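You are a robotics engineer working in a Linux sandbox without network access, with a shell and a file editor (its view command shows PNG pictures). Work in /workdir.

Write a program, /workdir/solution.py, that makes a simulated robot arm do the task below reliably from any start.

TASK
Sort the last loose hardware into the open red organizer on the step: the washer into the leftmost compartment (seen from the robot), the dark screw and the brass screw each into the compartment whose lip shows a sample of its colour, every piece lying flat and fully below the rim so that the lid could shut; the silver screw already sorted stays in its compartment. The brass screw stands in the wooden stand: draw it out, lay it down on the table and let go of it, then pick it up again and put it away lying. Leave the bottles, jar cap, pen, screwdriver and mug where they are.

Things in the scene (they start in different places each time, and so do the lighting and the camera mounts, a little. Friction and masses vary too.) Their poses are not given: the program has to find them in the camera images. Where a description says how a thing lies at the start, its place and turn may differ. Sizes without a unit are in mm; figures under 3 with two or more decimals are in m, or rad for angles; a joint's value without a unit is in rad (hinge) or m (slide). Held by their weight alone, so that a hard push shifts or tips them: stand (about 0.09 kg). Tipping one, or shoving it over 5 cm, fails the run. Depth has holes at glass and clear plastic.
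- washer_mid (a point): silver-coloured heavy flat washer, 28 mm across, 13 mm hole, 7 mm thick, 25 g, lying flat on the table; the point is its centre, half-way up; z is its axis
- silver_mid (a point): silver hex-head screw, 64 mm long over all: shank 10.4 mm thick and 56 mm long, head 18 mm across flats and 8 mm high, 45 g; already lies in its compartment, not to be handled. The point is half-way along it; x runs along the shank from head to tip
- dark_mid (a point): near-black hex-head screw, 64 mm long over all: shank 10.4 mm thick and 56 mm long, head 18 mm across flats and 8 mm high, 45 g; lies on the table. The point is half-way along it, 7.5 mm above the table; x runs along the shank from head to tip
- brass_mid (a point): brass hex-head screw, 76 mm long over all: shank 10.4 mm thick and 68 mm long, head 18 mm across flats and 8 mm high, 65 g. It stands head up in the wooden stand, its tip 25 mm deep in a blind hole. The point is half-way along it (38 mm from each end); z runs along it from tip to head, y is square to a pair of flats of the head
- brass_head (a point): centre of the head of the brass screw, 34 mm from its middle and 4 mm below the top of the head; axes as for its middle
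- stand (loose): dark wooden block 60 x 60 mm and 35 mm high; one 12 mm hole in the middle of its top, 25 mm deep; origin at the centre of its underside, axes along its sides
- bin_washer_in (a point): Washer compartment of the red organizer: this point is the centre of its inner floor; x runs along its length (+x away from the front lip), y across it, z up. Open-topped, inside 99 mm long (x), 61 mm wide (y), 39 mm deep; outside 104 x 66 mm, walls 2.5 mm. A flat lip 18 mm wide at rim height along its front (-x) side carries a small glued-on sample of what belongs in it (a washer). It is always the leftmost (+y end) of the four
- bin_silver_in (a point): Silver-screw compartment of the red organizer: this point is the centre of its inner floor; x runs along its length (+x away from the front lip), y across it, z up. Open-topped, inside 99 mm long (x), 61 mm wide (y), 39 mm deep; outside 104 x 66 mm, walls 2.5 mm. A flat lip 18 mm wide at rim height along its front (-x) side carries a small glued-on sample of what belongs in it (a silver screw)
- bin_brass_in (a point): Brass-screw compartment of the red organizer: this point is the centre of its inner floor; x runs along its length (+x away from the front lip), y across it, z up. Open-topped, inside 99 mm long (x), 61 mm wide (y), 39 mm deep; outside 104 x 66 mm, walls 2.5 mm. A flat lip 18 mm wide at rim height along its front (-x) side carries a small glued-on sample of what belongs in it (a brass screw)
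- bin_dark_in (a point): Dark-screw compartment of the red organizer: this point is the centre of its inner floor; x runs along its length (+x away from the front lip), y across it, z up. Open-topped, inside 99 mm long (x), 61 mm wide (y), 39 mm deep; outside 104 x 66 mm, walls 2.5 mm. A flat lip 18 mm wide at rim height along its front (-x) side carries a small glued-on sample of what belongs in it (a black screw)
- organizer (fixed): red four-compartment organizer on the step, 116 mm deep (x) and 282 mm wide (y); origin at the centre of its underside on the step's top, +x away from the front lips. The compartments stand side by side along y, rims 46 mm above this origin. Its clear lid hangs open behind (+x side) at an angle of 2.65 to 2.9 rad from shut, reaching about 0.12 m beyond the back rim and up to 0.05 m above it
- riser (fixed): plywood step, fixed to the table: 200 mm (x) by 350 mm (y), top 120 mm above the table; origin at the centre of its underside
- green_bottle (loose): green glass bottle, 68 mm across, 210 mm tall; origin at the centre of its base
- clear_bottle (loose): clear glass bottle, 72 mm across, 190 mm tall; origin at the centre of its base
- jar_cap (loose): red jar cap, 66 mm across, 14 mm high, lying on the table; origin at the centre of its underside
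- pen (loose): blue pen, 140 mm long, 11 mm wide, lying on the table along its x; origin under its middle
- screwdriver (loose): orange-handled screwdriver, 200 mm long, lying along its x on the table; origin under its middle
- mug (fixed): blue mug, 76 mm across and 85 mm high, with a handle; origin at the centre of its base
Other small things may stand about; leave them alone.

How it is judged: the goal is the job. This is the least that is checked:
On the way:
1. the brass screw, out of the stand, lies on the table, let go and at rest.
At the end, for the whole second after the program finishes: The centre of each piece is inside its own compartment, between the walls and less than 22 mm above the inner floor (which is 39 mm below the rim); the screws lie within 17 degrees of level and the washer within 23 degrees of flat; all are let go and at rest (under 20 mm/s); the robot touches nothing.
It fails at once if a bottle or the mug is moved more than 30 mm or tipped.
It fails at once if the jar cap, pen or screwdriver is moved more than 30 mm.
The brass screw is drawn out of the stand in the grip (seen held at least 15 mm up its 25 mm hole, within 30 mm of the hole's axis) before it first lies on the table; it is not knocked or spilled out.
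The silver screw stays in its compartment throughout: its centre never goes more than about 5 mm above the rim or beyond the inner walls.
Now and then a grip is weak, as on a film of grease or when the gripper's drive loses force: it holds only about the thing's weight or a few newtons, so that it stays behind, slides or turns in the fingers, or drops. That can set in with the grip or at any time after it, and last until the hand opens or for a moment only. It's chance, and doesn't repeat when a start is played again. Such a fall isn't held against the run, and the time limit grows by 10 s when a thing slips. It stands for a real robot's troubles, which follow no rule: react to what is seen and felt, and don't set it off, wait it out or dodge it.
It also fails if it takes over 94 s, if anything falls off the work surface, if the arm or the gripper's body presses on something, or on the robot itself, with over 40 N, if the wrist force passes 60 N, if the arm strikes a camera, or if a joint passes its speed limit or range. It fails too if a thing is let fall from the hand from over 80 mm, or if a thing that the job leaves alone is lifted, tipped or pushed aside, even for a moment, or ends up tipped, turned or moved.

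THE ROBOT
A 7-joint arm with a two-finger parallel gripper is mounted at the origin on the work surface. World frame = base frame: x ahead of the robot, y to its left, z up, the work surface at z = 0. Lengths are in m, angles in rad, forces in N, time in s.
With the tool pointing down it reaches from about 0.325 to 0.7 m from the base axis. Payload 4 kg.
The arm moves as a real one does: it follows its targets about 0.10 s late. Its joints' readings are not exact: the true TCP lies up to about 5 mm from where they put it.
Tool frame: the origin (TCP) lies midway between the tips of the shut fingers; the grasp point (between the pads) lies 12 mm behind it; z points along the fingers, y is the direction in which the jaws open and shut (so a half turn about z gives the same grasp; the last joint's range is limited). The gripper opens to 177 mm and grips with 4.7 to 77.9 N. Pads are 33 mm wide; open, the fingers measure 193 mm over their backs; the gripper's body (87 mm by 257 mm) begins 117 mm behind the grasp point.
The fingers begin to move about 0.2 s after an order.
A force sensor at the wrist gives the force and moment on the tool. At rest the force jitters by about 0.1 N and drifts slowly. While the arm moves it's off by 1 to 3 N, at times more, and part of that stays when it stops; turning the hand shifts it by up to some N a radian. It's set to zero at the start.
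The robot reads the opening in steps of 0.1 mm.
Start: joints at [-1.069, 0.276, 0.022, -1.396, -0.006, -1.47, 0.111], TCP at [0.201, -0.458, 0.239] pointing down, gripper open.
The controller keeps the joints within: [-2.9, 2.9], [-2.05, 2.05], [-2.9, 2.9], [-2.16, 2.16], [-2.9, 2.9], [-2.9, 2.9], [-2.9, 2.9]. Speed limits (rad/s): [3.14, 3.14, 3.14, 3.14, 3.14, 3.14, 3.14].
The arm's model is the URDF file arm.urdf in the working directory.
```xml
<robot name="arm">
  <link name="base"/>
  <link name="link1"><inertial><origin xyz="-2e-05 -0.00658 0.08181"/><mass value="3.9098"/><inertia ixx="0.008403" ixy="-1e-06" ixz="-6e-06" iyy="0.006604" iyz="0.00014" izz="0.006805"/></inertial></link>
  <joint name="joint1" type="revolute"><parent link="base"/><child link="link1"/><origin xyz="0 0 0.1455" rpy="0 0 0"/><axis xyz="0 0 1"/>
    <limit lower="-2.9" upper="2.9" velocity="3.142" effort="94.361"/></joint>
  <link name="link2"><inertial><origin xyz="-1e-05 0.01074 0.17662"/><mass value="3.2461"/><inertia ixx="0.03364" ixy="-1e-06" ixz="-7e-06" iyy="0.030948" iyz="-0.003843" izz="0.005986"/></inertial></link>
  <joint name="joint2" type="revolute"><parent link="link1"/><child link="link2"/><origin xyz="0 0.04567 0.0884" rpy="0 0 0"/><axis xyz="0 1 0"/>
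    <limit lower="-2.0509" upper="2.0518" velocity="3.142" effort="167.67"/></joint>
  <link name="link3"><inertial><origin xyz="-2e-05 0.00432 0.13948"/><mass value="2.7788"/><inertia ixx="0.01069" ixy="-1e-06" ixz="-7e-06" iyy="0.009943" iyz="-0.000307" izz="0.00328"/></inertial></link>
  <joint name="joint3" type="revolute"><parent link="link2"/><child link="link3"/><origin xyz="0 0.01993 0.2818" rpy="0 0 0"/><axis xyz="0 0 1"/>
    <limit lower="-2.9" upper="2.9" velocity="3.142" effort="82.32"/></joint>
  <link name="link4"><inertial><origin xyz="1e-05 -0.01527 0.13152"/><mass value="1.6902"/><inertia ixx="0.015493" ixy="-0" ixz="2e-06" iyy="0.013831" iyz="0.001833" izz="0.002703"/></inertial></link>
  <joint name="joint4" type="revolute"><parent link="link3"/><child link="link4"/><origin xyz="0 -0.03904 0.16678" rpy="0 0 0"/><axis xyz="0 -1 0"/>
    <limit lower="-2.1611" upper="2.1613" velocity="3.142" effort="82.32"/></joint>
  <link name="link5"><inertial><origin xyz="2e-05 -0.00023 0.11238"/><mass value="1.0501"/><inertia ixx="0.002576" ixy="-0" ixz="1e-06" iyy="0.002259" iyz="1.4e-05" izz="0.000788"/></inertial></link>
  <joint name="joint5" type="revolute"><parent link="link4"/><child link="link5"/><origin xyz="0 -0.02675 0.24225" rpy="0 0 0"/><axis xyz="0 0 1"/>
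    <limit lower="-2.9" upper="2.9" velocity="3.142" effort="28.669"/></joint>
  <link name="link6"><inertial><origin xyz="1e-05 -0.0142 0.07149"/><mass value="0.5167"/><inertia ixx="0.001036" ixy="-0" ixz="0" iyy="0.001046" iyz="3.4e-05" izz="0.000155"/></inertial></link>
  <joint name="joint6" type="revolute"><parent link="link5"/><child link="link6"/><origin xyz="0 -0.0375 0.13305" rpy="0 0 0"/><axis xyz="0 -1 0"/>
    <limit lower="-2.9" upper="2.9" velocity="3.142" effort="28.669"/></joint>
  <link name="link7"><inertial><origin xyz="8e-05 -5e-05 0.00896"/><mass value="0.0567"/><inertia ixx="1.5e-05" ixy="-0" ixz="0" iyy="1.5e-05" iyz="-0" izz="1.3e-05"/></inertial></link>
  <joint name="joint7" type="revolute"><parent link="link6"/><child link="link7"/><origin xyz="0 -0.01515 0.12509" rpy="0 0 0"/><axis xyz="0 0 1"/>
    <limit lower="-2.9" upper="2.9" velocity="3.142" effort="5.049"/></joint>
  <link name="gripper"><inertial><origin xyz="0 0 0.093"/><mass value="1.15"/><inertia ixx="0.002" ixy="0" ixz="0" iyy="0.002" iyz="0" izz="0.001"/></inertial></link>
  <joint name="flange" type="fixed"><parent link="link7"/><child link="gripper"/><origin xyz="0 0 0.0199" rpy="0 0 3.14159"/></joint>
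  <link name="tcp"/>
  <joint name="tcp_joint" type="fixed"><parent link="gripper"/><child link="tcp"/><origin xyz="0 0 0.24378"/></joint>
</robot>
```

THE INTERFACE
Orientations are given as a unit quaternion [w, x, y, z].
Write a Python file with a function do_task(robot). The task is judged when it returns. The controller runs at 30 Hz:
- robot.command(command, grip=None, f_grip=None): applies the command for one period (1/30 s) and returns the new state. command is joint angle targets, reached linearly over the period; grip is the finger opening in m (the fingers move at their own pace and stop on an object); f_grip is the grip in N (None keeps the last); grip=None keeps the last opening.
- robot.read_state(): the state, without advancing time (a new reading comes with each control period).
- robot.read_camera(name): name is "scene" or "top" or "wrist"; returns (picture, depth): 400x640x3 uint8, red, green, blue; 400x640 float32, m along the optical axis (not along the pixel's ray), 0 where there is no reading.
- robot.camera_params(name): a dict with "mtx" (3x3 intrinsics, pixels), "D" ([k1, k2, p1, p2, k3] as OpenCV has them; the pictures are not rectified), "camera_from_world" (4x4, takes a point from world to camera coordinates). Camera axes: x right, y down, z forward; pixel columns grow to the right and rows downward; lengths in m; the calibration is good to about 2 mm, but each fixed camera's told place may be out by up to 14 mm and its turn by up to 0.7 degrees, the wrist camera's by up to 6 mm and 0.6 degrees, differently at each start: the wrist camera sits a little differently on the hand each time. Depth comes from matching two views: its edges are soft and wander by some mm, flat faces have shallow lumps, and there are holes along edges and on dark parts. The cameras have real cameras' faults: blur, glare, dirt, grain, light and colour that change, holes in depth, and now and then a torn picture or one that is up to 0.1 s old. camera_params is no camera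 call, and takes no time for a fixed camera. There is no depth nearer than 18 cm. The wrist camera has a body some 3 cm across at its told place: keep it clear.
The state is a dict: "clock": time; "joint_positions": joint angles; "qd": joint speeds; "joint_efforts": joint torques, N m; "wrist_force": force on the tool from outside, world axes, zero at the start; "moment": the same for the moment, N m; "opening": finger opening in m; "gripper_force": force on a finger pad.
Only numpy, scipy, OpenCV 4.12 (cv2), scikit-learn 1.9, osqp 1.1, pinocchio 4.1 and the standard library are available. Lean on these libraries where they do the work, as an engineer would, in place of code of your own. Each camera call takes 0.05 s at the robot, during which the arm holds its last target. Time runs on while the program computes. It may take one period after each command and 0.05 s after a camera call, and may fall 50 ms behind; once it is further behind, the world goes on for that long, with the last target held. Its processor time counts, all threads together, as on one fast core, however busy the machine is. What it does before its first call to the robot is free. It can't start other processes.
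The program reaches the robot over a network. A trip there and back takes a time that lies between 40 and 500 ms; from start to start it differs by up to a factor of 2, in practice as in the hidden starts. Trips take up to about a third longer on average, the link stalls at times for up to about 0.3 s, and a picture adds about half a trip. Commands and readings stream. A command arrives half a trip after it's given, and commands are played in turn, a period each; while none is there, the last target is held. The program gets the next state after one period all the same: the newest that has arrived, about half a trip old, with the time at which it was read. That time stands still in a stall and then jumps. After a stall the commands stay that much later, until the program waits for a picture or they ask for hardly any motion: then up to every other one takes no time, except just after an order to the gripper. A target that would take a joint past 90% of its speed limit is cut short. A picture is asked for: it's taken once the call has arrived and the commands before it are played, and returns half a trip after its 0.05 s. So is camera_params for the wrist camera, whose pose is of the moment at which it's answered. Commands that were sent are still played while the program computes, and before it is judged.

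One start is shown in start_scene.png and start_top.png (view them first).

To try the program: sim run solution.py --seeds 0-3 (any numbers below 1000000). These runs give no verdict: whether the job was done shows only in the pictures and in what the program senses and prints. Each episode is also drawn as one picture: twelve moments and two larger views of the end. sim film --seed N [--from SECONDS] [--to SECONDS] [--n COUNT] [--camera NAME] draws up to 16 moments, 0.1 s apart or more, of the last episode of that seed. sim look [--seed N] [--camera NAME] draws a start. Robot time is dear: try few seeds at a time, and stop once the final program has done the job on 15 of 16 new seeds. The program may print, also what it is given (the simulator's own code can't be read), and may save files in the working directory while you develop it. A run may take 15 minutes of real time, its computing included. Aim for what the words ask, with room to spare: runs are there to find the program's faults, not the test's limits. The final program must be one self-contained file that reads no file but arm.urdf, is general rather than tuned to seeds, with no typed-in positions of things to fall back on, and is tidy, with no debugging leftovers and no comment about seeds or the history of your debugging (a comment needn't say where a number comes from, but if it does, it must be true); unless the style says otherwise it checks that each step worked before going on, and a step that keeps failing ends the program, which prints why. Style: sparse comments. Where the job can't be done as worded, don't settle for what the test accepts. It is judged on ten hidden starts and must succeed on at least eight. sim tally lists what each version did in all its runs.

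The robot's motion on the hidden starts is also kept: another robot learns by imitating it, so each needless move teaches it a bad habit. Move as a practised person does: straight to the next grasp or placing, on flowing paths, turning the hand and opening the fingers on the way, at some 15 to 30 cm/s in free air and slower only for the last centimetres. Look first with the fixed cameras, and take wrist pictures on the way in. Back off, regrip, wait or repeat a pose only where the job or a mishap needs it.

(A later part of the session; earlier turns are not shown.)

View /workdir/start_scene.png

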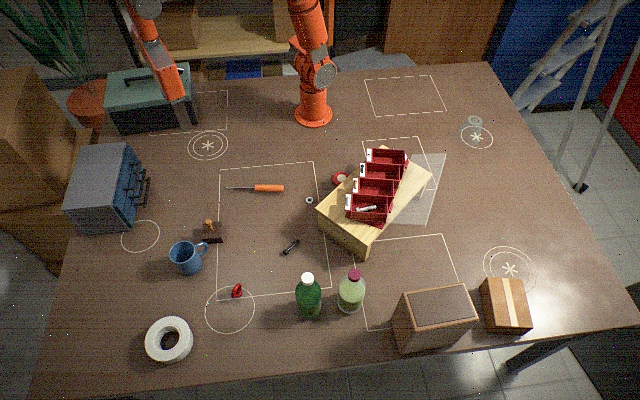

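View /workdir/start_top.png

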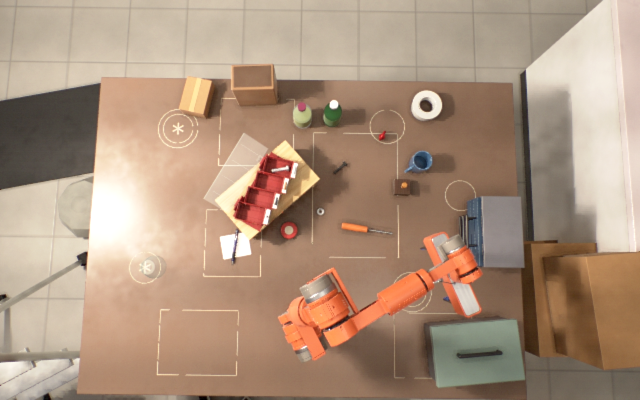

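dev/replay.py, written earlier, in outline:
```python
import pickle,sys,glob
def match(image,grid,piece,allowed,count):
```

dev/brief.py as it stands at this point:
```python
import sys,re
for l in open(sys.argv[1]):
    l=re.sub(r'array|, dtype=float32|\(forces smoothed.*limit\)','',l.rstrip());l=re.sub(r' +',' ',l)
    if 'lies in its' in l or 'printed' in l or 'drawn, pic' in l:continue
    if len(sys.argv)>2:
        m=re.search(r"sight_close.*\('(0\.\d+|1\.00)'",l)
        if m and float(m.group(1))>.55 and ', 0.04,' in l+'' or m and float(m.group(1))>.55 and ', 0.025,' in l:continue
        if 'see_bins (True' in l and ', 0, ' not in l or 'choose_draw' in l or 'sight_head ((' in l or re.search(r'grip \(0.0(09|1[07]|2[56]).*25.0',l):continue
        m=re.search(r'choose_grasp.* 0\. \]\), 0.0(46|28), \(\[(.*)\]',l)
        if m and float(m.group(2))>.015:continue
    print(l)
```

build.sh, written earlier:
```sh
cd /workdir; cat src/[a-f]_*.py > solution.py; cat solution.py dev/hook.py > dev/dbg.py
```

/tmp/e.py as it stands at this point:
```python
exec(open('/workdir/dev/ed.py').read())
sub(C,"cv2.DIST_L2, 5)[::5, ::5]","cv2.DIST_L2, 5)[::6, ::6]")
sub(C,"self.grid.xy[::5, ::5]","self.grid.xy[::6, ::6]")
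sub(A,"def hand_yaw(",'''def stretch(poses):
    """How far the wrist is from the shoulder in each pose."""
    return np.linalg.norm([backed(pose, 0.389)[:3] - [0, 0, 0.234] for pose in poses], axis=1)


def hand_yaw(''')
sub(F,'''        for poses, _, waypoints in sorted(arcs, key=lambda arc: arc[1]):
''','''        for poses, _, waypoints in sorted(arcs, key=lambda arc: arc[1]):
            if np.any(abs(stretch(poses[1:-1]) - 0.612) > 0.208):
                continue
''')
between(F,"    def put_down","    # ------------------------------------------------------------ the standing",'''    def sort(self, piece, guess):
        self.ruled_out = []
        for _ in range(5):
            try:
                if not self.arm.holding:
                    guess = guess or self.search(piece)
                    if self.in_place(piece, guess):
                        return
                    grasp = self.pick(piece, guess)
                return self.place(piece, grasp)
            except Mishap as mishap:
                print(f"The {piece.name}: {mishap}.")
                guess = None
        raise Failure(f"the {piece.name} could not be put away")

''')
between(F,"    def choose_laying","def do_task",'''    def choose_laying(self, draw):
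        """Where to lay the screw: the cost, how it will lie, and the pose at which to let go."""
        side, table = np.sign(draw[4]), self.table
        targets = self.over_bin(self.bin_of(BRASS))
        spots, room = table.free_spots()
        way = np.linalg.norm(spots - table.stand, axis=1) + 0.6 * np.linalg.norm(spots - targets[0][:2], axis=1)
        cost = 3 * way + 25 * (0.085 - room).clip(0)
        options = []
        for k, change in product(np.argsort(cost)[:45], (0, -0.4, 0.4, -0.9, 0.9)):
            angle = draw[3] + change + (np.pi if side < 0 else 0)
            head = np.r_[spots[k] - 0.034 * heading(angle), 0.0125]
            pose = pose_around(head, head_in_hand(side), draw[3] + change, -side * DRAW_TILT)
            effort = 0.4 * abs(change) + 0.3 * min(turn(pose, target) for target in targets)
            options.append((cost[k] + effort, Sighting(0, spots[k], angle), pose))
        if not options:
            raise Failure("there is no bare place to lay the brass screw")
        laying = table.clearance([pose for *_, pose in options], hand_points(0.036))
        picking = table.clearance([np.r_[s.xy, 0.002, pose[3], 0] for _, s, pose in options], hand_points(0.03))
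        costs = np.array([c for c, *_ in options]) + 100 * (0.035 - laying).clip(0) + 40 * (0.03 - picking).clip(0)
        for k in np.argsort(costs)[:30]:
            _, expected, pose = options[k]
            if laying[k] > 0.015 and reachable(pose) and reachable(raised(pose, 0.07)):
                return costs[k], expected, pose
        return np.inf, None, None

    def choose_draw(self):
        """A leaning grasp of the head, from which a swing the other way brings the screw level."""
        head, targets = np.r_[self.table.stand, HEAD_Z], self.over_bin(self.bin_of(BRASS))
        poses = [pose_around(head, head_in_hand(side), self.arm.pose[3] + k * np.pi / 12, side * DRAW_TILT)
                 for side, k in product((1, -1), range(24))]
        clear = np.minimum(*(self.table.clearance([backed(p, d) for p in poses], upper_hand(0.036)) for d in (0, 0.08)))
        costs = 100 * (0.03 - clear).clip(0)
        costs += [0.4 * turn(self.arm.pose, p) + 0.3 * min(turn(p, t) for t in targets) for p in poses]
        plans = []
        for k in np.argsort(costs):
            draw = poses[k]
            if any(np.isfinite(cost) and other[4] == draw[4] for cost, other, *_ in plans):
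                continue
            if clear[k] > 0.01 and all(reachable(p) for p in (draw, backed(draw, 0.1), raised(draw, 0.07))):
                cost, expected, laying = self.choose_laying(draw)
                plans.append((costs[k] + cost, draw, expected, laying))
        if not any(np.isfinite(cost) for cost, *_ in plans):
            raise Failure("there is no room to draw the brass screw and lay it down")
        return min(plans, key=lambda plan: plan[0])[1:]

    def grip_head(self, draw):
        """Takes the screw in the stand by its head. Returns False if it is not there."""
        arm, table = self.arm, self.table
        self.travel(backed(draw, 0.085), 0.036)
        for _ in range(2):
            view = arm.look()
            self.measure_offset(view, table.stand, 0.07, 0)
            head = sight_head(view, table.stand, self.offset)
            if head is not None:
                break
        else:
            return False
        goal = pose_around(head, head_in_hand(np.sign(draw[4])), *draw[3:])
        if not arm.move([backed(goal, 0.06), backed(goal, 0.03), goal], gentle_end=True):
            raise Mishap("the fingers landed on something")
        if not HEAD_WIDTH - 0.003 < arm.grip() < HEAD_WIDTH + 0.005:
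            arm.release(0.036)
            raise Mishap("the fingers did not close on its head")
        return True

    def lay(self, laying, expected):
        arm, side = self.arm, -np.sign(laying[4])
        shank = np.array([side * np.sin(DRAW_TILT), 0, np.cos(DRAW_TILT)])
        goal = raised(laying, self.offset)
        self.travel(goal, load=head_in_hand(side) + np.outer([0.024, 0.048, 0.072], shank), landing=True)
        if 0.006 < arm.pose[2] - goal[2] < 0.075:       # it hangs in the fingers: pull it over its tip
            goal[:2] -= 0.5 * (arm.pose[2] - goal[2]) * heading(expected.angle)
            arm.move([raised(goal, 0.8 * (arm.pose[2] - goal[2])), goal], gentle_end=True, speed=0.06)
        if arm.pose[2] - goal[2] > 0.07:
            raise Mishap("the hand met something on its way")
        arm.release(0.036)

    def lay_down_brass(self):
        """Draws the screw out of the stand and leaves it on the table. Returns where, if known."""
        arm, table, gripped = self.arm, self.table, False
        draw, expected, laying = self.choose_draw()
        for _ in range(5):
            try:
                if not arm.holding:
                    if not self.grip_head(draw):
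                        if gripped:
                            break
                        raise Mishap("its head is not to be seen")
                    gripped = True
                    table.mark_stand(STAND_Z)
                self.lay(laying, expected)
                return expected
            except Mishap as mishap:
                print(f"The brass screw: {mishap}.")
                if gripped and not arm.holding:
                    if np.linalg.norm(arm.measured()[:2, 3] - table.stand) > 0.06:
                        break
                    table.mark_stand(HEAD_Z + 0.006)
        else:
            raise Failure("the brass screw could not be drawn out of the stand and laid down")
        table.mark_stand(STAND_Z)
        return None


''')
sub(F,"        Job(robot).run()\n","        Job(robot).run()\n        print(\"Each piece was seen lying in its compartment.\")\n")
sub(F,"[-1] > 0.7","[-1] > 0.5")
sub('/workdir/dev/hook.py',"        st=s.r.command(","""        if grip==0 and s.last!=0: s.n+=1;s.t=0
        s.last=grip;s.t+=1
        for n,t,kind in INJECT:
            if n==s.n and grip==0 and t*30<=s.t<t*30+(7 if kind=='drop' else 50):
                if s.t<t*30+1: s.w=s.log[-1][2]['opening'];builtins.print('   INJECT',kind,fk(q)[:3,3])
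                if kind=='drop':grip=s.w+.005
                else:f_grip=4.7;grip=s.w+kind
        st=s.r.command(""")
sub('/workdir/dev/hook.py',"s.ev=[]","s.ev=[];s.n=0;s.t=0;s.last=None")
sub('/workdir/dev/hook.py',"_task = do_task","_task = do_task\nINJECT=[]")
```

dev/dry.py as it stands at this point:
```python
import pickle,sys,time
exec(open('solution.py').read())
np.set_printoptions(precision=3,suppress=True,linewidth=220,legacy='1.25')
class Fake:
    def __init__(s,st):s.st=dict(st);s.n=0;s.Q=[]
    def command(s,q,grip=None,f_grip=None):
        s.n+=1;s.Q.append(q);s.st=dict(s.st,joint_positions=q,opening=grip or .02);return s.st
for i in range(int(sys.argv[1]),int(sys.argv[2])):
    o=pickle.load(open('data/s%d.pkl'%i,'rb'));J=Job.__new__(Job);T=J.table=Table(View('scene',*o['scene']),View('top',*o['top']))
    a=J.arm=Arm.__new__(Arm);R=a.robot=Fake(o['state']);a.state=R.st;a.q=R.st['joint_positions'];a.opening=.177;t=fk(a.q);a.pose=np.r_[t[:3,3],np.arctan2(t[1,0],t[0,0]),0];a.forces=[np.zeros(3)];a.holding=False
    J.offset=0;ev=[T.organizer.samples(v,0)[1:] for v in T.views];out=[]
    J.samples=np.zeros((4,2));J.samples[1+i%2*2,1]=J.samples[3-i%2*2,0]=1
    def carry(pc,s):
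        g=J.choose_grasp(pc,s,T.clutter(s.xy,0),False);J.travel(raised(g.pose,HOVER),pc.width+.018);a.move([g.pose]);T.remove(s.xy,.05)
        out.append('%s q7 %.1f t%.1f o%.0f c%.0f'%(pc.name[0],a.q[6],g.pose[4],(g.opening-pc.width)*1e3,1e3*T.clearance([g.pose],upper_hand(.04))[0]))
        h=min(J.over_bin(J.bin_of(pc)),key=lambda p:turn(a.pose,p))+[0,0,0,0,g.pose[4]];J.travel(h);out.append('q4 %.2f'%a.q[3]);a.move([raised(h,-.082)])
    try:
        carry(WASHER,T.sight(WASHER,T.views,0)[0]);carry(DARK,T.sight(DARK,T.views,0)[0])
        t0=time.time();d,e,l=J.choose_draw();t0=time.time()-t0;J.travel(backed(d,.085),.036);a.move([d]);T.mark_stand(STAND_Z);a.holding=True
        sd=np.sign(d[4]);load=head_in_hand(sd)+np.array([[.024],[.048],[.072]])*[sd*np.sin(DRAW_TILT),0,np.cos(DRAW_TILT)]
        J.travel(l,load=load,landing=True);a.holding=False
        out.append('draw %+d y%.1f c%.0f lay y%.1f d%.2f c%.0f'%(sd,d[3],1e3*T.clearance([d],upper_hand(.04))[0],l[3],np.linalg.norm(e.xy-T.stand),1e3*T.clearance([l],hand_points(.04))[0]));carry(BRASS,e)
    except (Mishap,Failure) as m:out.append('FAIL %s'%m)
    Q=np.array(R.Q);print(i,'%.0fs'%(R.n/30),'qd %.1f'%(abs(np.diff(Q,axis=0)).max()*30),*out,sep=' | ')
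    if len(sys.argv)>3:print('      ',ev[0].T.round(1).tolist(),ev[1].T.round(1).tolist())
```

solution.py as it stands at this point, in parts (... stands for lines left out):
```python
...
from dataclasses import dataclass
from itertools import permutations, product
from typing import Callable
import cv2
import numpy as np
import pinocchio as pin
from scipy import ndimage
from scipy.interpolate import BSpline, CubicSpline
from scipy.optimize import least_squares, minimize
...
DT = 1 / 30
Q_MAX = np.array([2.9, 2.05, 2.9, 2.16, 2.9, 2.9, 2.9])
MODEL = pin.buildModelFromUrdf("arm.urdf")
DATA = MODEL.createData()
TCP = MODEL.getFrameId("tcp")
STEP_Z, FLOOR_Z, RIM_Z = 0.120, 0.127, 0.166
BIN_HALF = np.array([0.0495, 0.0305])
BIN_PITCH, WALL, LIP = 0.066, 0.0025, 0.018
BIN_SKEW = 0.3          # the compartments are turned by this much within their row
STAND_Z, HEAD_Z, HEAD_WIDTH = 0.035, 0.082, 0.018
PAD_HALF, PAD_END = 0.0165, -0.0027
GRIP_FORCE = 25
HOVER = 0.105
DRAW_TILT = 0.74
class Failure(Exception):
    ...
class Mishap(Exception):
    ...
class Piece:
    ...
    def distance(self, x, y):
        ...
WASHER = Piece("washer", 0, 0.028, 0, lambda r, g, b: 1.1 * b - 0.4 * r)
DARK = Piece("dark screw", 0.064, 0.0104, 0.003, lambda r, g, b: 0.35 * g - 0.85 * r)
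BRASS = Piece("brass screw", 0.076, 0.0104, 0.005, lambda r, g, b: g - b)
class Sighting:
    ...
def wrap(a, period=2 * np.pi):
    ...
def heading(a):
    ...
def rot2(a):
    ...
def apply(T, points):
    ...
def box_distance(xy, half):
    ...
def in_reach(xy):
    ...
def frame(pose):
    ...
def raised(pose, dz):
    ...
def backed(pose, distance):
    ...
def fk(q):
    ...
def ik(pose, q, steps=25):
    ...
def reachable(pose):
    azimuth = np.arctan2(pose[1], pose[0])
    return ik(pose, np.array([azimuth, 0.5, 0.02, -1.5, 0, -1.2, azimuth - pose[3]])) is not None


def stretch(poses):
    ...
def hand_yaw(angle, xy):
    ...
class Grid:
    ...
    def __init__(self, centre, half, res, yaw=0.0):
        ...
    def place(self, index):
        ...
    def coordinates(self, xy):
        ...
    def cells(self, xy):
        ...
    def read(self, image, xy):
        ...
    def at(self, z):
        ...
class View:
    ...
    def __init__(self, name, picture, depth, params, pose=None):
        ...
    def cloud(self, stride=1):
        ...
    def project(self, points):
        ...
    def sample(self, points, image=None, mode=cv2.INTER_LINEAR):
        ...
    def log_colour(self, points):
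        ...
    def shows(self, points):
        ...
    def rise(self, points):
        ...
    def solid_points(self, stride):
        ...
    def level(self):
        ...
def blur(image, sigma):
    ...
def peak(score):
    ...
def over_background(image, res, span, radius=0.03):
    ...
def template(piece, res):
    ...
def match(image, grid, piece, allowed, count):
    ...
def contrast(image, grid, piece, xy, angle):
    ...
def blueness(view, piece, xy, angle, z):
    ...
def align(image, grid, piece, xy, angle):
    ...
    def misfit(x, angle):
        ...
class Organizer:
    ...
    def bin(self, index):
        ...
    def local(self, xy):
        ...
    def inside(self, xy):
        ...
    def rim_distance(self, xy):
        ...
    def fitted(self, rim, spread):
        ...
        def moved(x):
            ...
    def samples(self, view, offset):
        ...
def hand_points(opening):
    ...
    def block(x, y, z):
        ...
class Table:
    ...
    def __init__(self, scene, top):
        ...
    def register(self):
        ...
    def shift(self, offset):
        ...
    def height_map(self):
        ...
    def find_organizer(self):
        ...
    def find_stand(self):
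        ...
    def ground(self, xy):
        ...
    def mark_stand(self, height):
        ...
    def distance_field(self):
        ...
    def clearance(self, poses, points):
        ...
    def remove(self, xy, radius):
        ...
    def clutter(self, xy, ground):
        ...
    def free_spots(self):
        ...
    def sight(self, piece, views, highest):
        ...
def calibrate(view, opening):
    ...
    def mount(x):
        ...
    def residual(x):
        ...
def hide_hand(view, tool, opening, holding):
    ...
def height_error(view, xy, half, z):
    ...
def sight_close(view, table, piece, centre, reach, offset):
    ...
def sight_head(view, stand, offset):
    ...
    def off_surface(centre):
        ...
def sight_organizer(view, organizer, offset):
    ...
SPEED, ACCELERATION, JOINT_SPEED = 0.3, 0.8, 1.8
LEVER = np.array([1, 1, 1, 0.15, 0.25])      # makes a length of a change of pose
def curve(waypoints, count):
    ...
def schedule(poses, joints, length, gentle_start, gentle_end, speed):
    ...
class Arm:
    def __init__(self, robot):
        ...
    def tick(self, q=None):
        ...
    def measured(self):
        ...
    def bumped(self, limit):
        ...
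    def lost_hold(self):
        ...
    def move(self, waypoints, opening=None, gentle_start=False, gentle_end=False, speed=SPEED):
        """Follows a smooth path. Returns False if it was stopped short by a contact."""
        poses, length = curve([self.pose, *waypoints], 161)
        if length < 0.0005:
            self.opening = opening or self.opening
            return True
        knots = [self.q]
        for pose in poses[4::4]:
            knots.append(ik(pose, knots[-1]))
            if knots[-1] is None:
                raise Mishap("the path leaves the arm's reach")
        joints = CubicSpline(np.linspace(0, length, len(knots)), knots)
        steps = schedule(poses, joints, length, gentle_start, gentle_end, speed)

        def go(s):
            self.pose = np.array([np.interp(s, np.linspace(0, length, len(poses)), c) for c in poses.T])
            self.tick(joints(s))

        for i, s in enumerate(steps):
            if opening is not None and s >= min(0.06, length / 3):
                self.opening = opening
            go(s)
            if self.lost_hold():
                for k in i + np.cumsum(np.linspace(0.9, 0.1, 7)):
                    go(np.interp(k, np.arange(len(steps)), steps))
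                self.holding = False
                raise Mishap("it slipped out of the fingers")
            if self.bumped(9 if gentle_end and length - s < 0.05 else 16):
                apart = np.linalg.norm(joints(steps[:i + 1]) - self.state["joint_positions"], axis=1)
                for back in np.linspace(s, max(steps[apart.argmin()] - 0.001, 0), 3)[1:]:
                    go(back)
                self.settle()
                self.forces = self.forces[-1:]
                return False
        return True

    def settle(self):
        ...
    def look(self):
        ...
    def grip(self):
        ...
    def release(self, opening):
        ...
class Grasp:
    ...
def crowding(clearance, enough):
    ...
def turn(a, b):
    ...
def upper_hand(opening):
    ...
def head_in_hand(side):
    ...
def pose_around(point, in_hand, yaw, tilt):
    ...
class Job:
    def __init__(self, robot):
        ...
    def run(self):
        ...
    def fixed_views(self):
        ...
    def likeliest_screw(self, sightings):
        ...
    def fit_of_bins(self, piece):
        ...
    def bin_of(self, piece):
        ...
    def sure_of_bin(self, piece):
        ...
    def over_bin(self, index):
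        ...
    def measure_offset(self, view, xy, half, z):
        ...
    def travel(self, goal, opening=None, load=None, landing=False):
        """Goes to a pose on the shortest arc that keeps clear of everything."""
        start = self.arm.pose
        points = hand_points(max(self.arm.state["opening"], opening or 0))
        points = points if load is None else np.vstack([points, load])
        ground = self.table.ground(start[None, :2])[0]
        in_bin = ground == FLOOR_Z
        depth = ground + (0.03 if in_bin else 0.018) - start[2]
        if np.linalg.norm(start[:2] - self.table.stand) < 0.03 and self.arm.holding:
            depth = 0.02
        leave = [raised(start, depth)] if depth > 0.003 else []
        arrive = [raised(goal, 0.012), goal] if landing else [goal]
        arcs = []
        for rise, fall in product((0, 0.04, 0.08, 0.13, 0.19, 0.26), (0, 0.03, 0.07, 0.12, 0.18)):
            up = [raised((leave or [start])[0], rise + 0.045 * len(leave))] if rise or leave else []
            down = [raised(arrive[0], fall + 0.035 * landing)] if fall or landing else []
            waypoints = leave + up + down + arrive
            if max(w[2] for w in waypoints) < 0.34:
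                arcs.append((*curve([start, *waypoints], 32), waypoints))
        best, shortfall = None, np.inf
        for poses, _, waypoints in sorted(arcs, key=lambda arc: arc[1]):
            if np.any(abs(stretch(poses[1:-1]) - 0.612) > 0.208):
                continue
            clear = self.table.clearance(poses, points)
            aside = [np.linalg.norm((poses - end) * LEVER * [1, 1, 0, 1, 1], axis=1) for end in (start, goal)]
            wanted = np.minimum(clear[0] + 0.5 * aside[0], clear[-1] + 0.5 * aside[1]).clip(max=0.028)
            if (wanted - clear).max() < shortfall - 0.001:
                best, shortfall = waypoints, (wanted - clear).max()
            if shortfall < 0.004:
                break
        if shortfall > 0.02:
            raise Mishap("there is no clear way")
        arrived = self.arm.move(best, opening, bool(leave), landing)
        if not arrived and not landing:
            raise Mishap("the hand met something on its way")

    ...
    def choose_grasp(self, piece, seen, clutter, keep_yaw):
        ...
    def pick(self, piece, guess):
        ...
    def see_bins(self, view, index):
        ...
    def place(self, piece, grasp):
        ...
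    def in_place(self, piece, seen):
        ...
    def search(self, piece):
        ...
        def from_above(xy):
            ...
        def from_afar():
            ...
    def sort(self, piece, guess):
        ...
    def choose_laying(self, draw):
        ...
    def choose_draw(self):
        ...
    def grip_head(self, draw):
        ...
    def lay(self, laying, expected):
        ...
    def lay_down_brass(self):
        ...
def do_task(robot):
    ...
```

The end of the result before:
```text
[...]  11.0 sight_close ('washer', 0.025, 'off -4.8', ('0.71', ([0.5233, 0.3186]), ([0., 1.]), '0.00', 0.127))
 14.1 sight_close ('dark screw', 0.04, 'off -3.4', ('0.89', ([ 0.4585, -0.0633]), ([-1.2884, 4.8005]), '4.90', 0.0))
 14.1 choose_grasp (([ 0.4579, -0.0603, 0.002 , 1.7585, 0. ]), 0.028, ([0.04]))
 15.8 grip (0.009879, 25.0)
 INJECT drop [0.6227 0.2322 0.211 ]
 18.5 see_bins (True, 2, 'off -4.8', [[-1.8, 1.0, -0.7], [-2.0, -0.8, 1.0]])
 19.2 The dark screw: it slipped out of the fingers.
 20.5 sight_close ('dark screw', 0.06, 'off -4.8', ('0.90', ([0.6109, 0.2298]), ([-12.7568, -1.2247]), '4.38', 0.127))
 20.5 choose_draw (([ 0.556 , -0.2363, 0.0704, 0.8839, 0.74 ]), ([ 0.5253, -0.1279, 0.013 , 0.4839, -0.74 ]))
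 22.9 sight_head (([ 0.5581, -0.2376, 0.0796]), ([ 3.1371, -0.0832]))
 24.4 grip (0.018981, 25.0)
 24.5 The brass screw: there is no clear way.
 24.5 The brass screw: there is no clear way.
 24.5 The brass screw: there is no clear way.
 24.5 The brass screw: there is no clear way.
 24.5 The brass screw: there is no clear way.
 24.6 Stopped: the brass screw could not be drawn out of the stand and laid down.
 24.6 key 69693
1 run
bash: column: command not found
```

```bash
cd /workdir; export OMP_NUM_THREADS=1; python dev/dry.py 0 40 | grep -oE "^[0-9]+|draw[^|]*|FAIL.*" | tr '\n' ' ' | sed -E 's/ ([0-9]+ (draw|FAIL))/\n\1/g'; cat > /tmp/t.py <<'E'
import sys;sys.path.insert(0,'dev')
from replay import *
R,S=load(69693);k,pose,name,c,reach,off,res=R['ev'][0];S.shift(res[1]-c);S.mark_stand(STAND_Z)
a=np.array([ 0.559 , -0.2387, 0.068, 0.8839, 0.74 ]);b=np.array([ 0.5253, -0.1279, 0.009 , 0.4839, -0.74 ])
P,_=curve([a,raised(a,.02),raised(a,.065),raised(b,.047),raised(b,.012),b],16)
print(stretch(P));print(S.clearance(P,hand_points(.018)));print(reachable(b))
E
python /tmp/t.py
```

```text
0 draw +1 y0.6 c40 lay y0.6 d0.27 c40 
1 draw -1 y0.4 c40 lay y0.8 d0.12 c35 
2 draw -1 y0.2 c40 lay y0.6 d0.13 c32 
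3 draw -1 y0.2 c40 lay y0.2 d0.11 c34 
4 draw -1 y0.4 c40 lay y1.3 d0.18 c36 
5 draw -1 y0.3 c40 lay y1.2 d0.19 c39 
6 draw -1 y0.4 c40 lay y0.4 d0.13 c40 
7 draw -1 y0.5 c40 lay y0.5 d0.14 c40 
8 draw -1 y0.4 c40 lay y0.8 d0.14 c40 
9 draw -1 y0.4 c40 lay y0.8 d0.12 c40 
10 FAIL there is no clear way
11 draw +1 y0.9 c40 lay y0.5 d0.14 c40 
12 draw -1 y0.3 c40 lay y0.7 d0.14 c40 
13 FAIL there is no clear way
14 draw -1 y0.6 c40 lay y1.5 d0.13 c36 
15 draw -1 y0.2 c40 lay y0.6 d0.16 c40 
16 draw +1 y0.7 c40 lay y0.7 d0.13 c40 
17 draw -1 y0.3 c40 lay y0.7 d0.12 c36 
18 draw +1 y-3.0 c40 lay y-2.6 d0.13 c36 
19 draw -1 y-2.5 c30 lay y-2.5 d0.12 c40 
20 draw -1 y0.6 c40 lay y1.0 d0.13 c37 
21 draw -1 y0.2 c40 lay y0.2 d0.11 c40 
22 draw -1 y0.6 c40 lay y0.6 d0.13 c34 
23 draw -1 y0.6 c40 lay y1.0 d0.14 c40 
24 draw -1 y0.3 c40 lay y0.3 d0.16 c38 
25 draw -1 y0.4 c40 lay y0.4 d0.13 c32 
26 draw -1 y0.2 c40 lay y0.6 d0.12 c36 
27 draw -1 y0.5 c40 lay y0.5 d0.12 c40 
28 draw -1 y0.4 c40 lay y0.8 d0.14 c40 
29 FAIL there is no clear way
30 draw -1 y0.4 c40 lay y0.8 d0.18 c40 
31 draw -1 y0.5 c40 lay y0.5 d0.15 c40 
32 draw -1 y0.5 c40 lay y0.5 d0.12 c37 
33 draw +1 y1.6 c32 lay y0.7 d0.16 c40 
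34 draw +1 y1.0 c40 lay y1.0 d0.15 c40 
35 draw -1 y0.5 c40 lay y0.9 d0.10 c35 
36 draw -1 y0.5 c40 lay y0.5 d0.13 c40 
37 draw +1 y0.7 c40 lay y0.7 d0.14 c40 
38 draw -1 y0.3 c40 lay y0.3 d0.16 c38 
39 draw +1 y-2.6 c40 lay y-2.6 d0.13 c40  [0.7363 0.7422 0.7406 0.7281 0.7119 0.6921 0.6689 0.6425 0.613  0.5807 0.5461 0.5095 0.4716 0.4333 0.3974 0.3902]
[0.0172 0.04   0.04   0.04   0.04   0.04   0.04   0.04   0.04   0.04   0.04   0.04   0.04   0.04   0.04   0.04  ]
True
```

```bash
cd /workdir; cat > /tmp/e.py <<'E'
exec(open('/workdir/dev/ed.py').read())
between(A,"def stretch(","def hand_yaw(",'''def joint_path(poses, q):
    """Joints from q through the poses, or None if one of them is out of range."""
    path = [q]
    for pose in poses:
        path.append(ik(pose, path[-1]))
        if path[-1] is None:
            return None
    return path


''')
sub(A,"    return ik(pose, np.array([azimuth, 0.5, 0.02, -1.5, 0, -1.2, azimuth - pose[3]])) is not None\n",
"    q = ik(pose, np.array([azimuth, 0.5, 0.02, -1.5, 0, -1.2, azimuth - pose[3]]))\n    return q is not None and np.all(abs(q) < Q_MAX - 0.12) and -1.9 < q[5] < -0.35\n")
between(E,"        knots = [self.q]","        joints = Cubic",'''        knots = joint_path(poses[4::4], self.q)
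        if knots is None:
            raise Mishap("the path leaves the arm's reach")
''')
sub(F,'''            if np.any(abs(stretch(poses[1:-1]) - 0.612) > 0.208):
                continue
''','')
sub(F,"if (wanted - clear).max() < shortfall - 0.001:","if (wanted - clear).max() < shortfall - 0.001 and joint_path(poses[1:], self.arm.q):")
sub('/workdir/dev/dry.py',"        a.force","        a.force") if 0 else 0
sub('/workdir/dev/dry.py',"    J.offset=0;","    J.offset=-.003;")
E
python /tmp/e.py; sh dev/build.sh; export OMP_NUM_THREADS=1; python dev/dry.py 0 40 | grep -c FAIL
inj(){ sed "s/^INJECT=\[\]/INJECT=$2/" dev/dbg.py > dev/inj$1.py; sim run dev/inj$1.py --seeds $1 > /tmp/i$1.txt; python dev/brief.py /tmp/i$1.txt; }
inj 31 "[(1,2.35,'drop'),(3,2.0,'drop')]"; inj 32 "[(2,2.2,'drop'),(4,2.1,'drop')]"; inj 33 "[(3,1.4,-.0003)]"
```

```text
0
seed 31: ran (16.64 s, 1.22 s of it while the program computed)
 peaks : {'wrist_N': 4.79, 'joint_speed': 0.25}
 4.0 sight_close ('washer', 0.04, 'off -4.3', ('0.99', ([ 0.634, -0.178]), ([-5., 3.]), '0.00', 0.0))
 4.0 choose_grasp (([ 0.634 , -0.178 , 0.002 , 0.1554, 0. ]), 0.046, ([0.04]))
 5.7 grip (0.026418, 25.0)
 INJECT drop [0.5474 0.1297 0.1914]
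 8.5 The washer: it slipped out of the fingers.
 9.4 sight_close ('washer', 0.06, 'off -4.3', None)
 9.6 sight_close ('washer', 0.26, 'off -4.3', None)
 11.3 sight_close ('washer', 0.06, 'off -4.3', None)
 11.4 sight_close ('washer', 0.26, 'off -4.3', None)
 15.3 Stopped: the washer is nowhere to be seen.
 15.3 key 69693
1 run
seed 32: ran (44.0 s, 1.52 s of it while the program computed)
 peaks : {'wrist_N': 5.24, 'joint_speed': 0.41}
 3.5 sight_close ('washer', 0.04, 'off -2.8', ('0.99', ([ 0.4475, -0.1125]), ([ 0., -8.]), '0.00', 0.0))
 3.5 choose_grasp (([ 0.4475, -0.1125, 0.002 , 0.1554, 0. ]), 0.046, ([0.04]))
 5.2 grip (0.02664, 25.0)
 8.1 see_bins (True, 0, 'off -4.2', [[-0.6, 1.0, -0.8], [1.0, -1.0, -0.8]])
 10.1 sight_close ('washer', 0.025, 'off -4.2', ('0.67', ([0.5135, 0.2542]), ([0., 0.]), '0.00', 0.127))
 12.9 sight_close ('dark screw', 0.04, 'off -3.2', ('0.76', ([ 0.476 , -0.0071]), ([-1.7008, -5.1879]), '4.04', 0.0))
 12.9 choose_grasp (([ 0.4779, -0.0047, 0.002 , 0.9008, 0. ]), 0.028, ([0.0184]))
 14.6 grip (0.009879, 25.0)
 INJECT drop [0.6018 0.1544 0.2266]
 17.2 see_bins (True, 2, 'off -4.4', [[-1.2, 1.0, -0.8], [1.8, -1.0, -0.8]])
 17.5 The dark screw: it slipped out of the fingers.
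 18.1 sight_close ('dark screw', 0.06, 'off -4.4', ('0.62', ([0.6089, 0.1716]), ([-4.9473, 2.4674]), '4.52', 0.127))
 18.1 choose_draw (([ 0.6185, -0.3286, 0.0704, 0.3695, -0.74 ]), ([ 0.506 , -0.2625, 0.013 , 0.7695, 0.74 ]))
 21.0 sight_head (([ 0.6208, -0.3274, 0.0772]), ([0.7709, 0.5931]))
 22.6 grip (0.018315, 25.0)
 28.0 sight_close ('brass screw', 0.04, 'off -3.5', ('0.76', ([ 0.4939, -0.2791]), ([ 3.9255, -1.0585]), '3.88', 0.0))
 28.1 choose_grasp (([ 0.4976, -0.2757, 0.002 , 0.7373, 0. ]), 0.028, ([0.04]))
 30.0 grip (0.009879, 25.0)
 INJECT drop [ 0.5217 -0.1032 0.1505]
 32.3 The brass screw: it slipped out of the fingers.
 33.3 sight_close ('brass screw', 0.06, 'off -3.5', None)
 33.4 sight_close ('brass screw', 0.26, 'off -3.5', None)
 35.4 sight_close ('brass screw', 0.04, 'off -3.1', ('0.76', ([0.4663, 0.0004]), ([-0.0584, -2.1251]), '4.07', 0.0))
 35.4 choose_grasp (([0.4693, 0.0044, 0.002 , 0.9258, 0. ]), 0.028, ([0.0131]))
 37.1 grip (0.009879, 25.0)
 39.7 see_bins (True, 1, 'off -4.5', [[-1.2, 1.0, -0.8], [1.8, -1.0, -0.8]])
 41.6 sight_close ('brass screw', 0.025, 'off -4.5', ('0.30', ([0.5629, 0.2086]), ([-0.2085, -1.0526]), '4.31', 0.127))
 42.6 Each piece was seen lying in its compartment.
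 42.6 key 12941
1 run
seed 33: ran (39.71 s, 0.97 s of it while the program computed)
 peaks : {'wrist_N': 14.57, 'joint_speed': 0.57}
 3.8 sight_close ('washer', 0.04, 'off -1.8', ('0.98', ([ 0.45 , -0.027]), ([-0.9999, 0.4991]), '0.00', 0.0))
 3.8 choose_grasp (([ 0.45 , -0.027 , 0.002 , 0.4172, 0. ]), 0.046, ([0.0274]))
 5.4 grip (0.026085, 25.0)
 8.1 see_bins (True, 0, 'off -3.1', [[-0.4, -0.6, 1.0], [1.0, -1.0, -1.0]])
 10.0 sight_close ('washer', 0.025, 'off -3.1', ('0.76', ([0.4496, 0.3015]), ([-0.4974, -0.4856]), '0.00', 0.127))
 13.5 sight_close ('dark screw', 0.04, 'off -2.8', ('0.73', ([ 0.5589, -0.1002]), ([-3.5397, 4.9223]), '5.89', 0.0))
 13.5 choose_grasp (([ 0.5561, -0.099 , 0.002 , -0.3899, 0. ]), 0.028, ([0.0219]))
 15.3 grip (0.009879, 25.0)
 18.1 see_bins (True, 3, 'off -3.9', [[-1.0, -1.4, 1.0], [1.9, -1.9, -1.0]])
 19.2 move ('BUMP', ([0.5912, 0.1582, 0.1309, 1.1133, 0. ]))
 20.0 sight_close ('dark screw', 0.025, 'off -3.9', ('0.71', ([0.5931, 0.161 ]), ([0.5396, 0.1563]), '1.11', 0.127))
 20.1 choose_draw (([ 0.5225, -0.28 , 0.0704, 0.3279, -0.74 ]), ([ 0.4501, -0.2023, 0.013 , 0.3279, 0.74 ]))
 23.6 sight_head (([ 0.5274, -0.2788, 0.0788]), ([3.4259, 0.7152]))
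 25.2 grip (0.017871, 25.0)
 INJECT -0.0003 [ 0.5139 -0.2671 0.1208]
 30.8 sight_close ('brass screw', 0.04, 'off -2.2', ('0.77', ([ 0.4278, -0.2043]), ([-1.1965, 5.1756]), '0.37', 0.0))
 30.8 choose_grasp (([ 0.4231, -0.2061, 0.002 , 0.3688, 0. ]), 0.028, ([0.04]))
 32.5 grip (0.009879, 25.0)
 35.6 see_bins (True, 1, 'off -3.5', [[-1.0, -1.4, 1.0], [1.9, -1.9, -1.0]])
 37.4 sight_close ('brass screw', 0.025, 'off -3.5', ('0.68', ([0.4963, 0.2523]), ([-0.5286, -1.5645]), '4.25', 0.127))
 38.4 Each piece was seen lying in its compartment.
 38.4 key 49362
1 run
```

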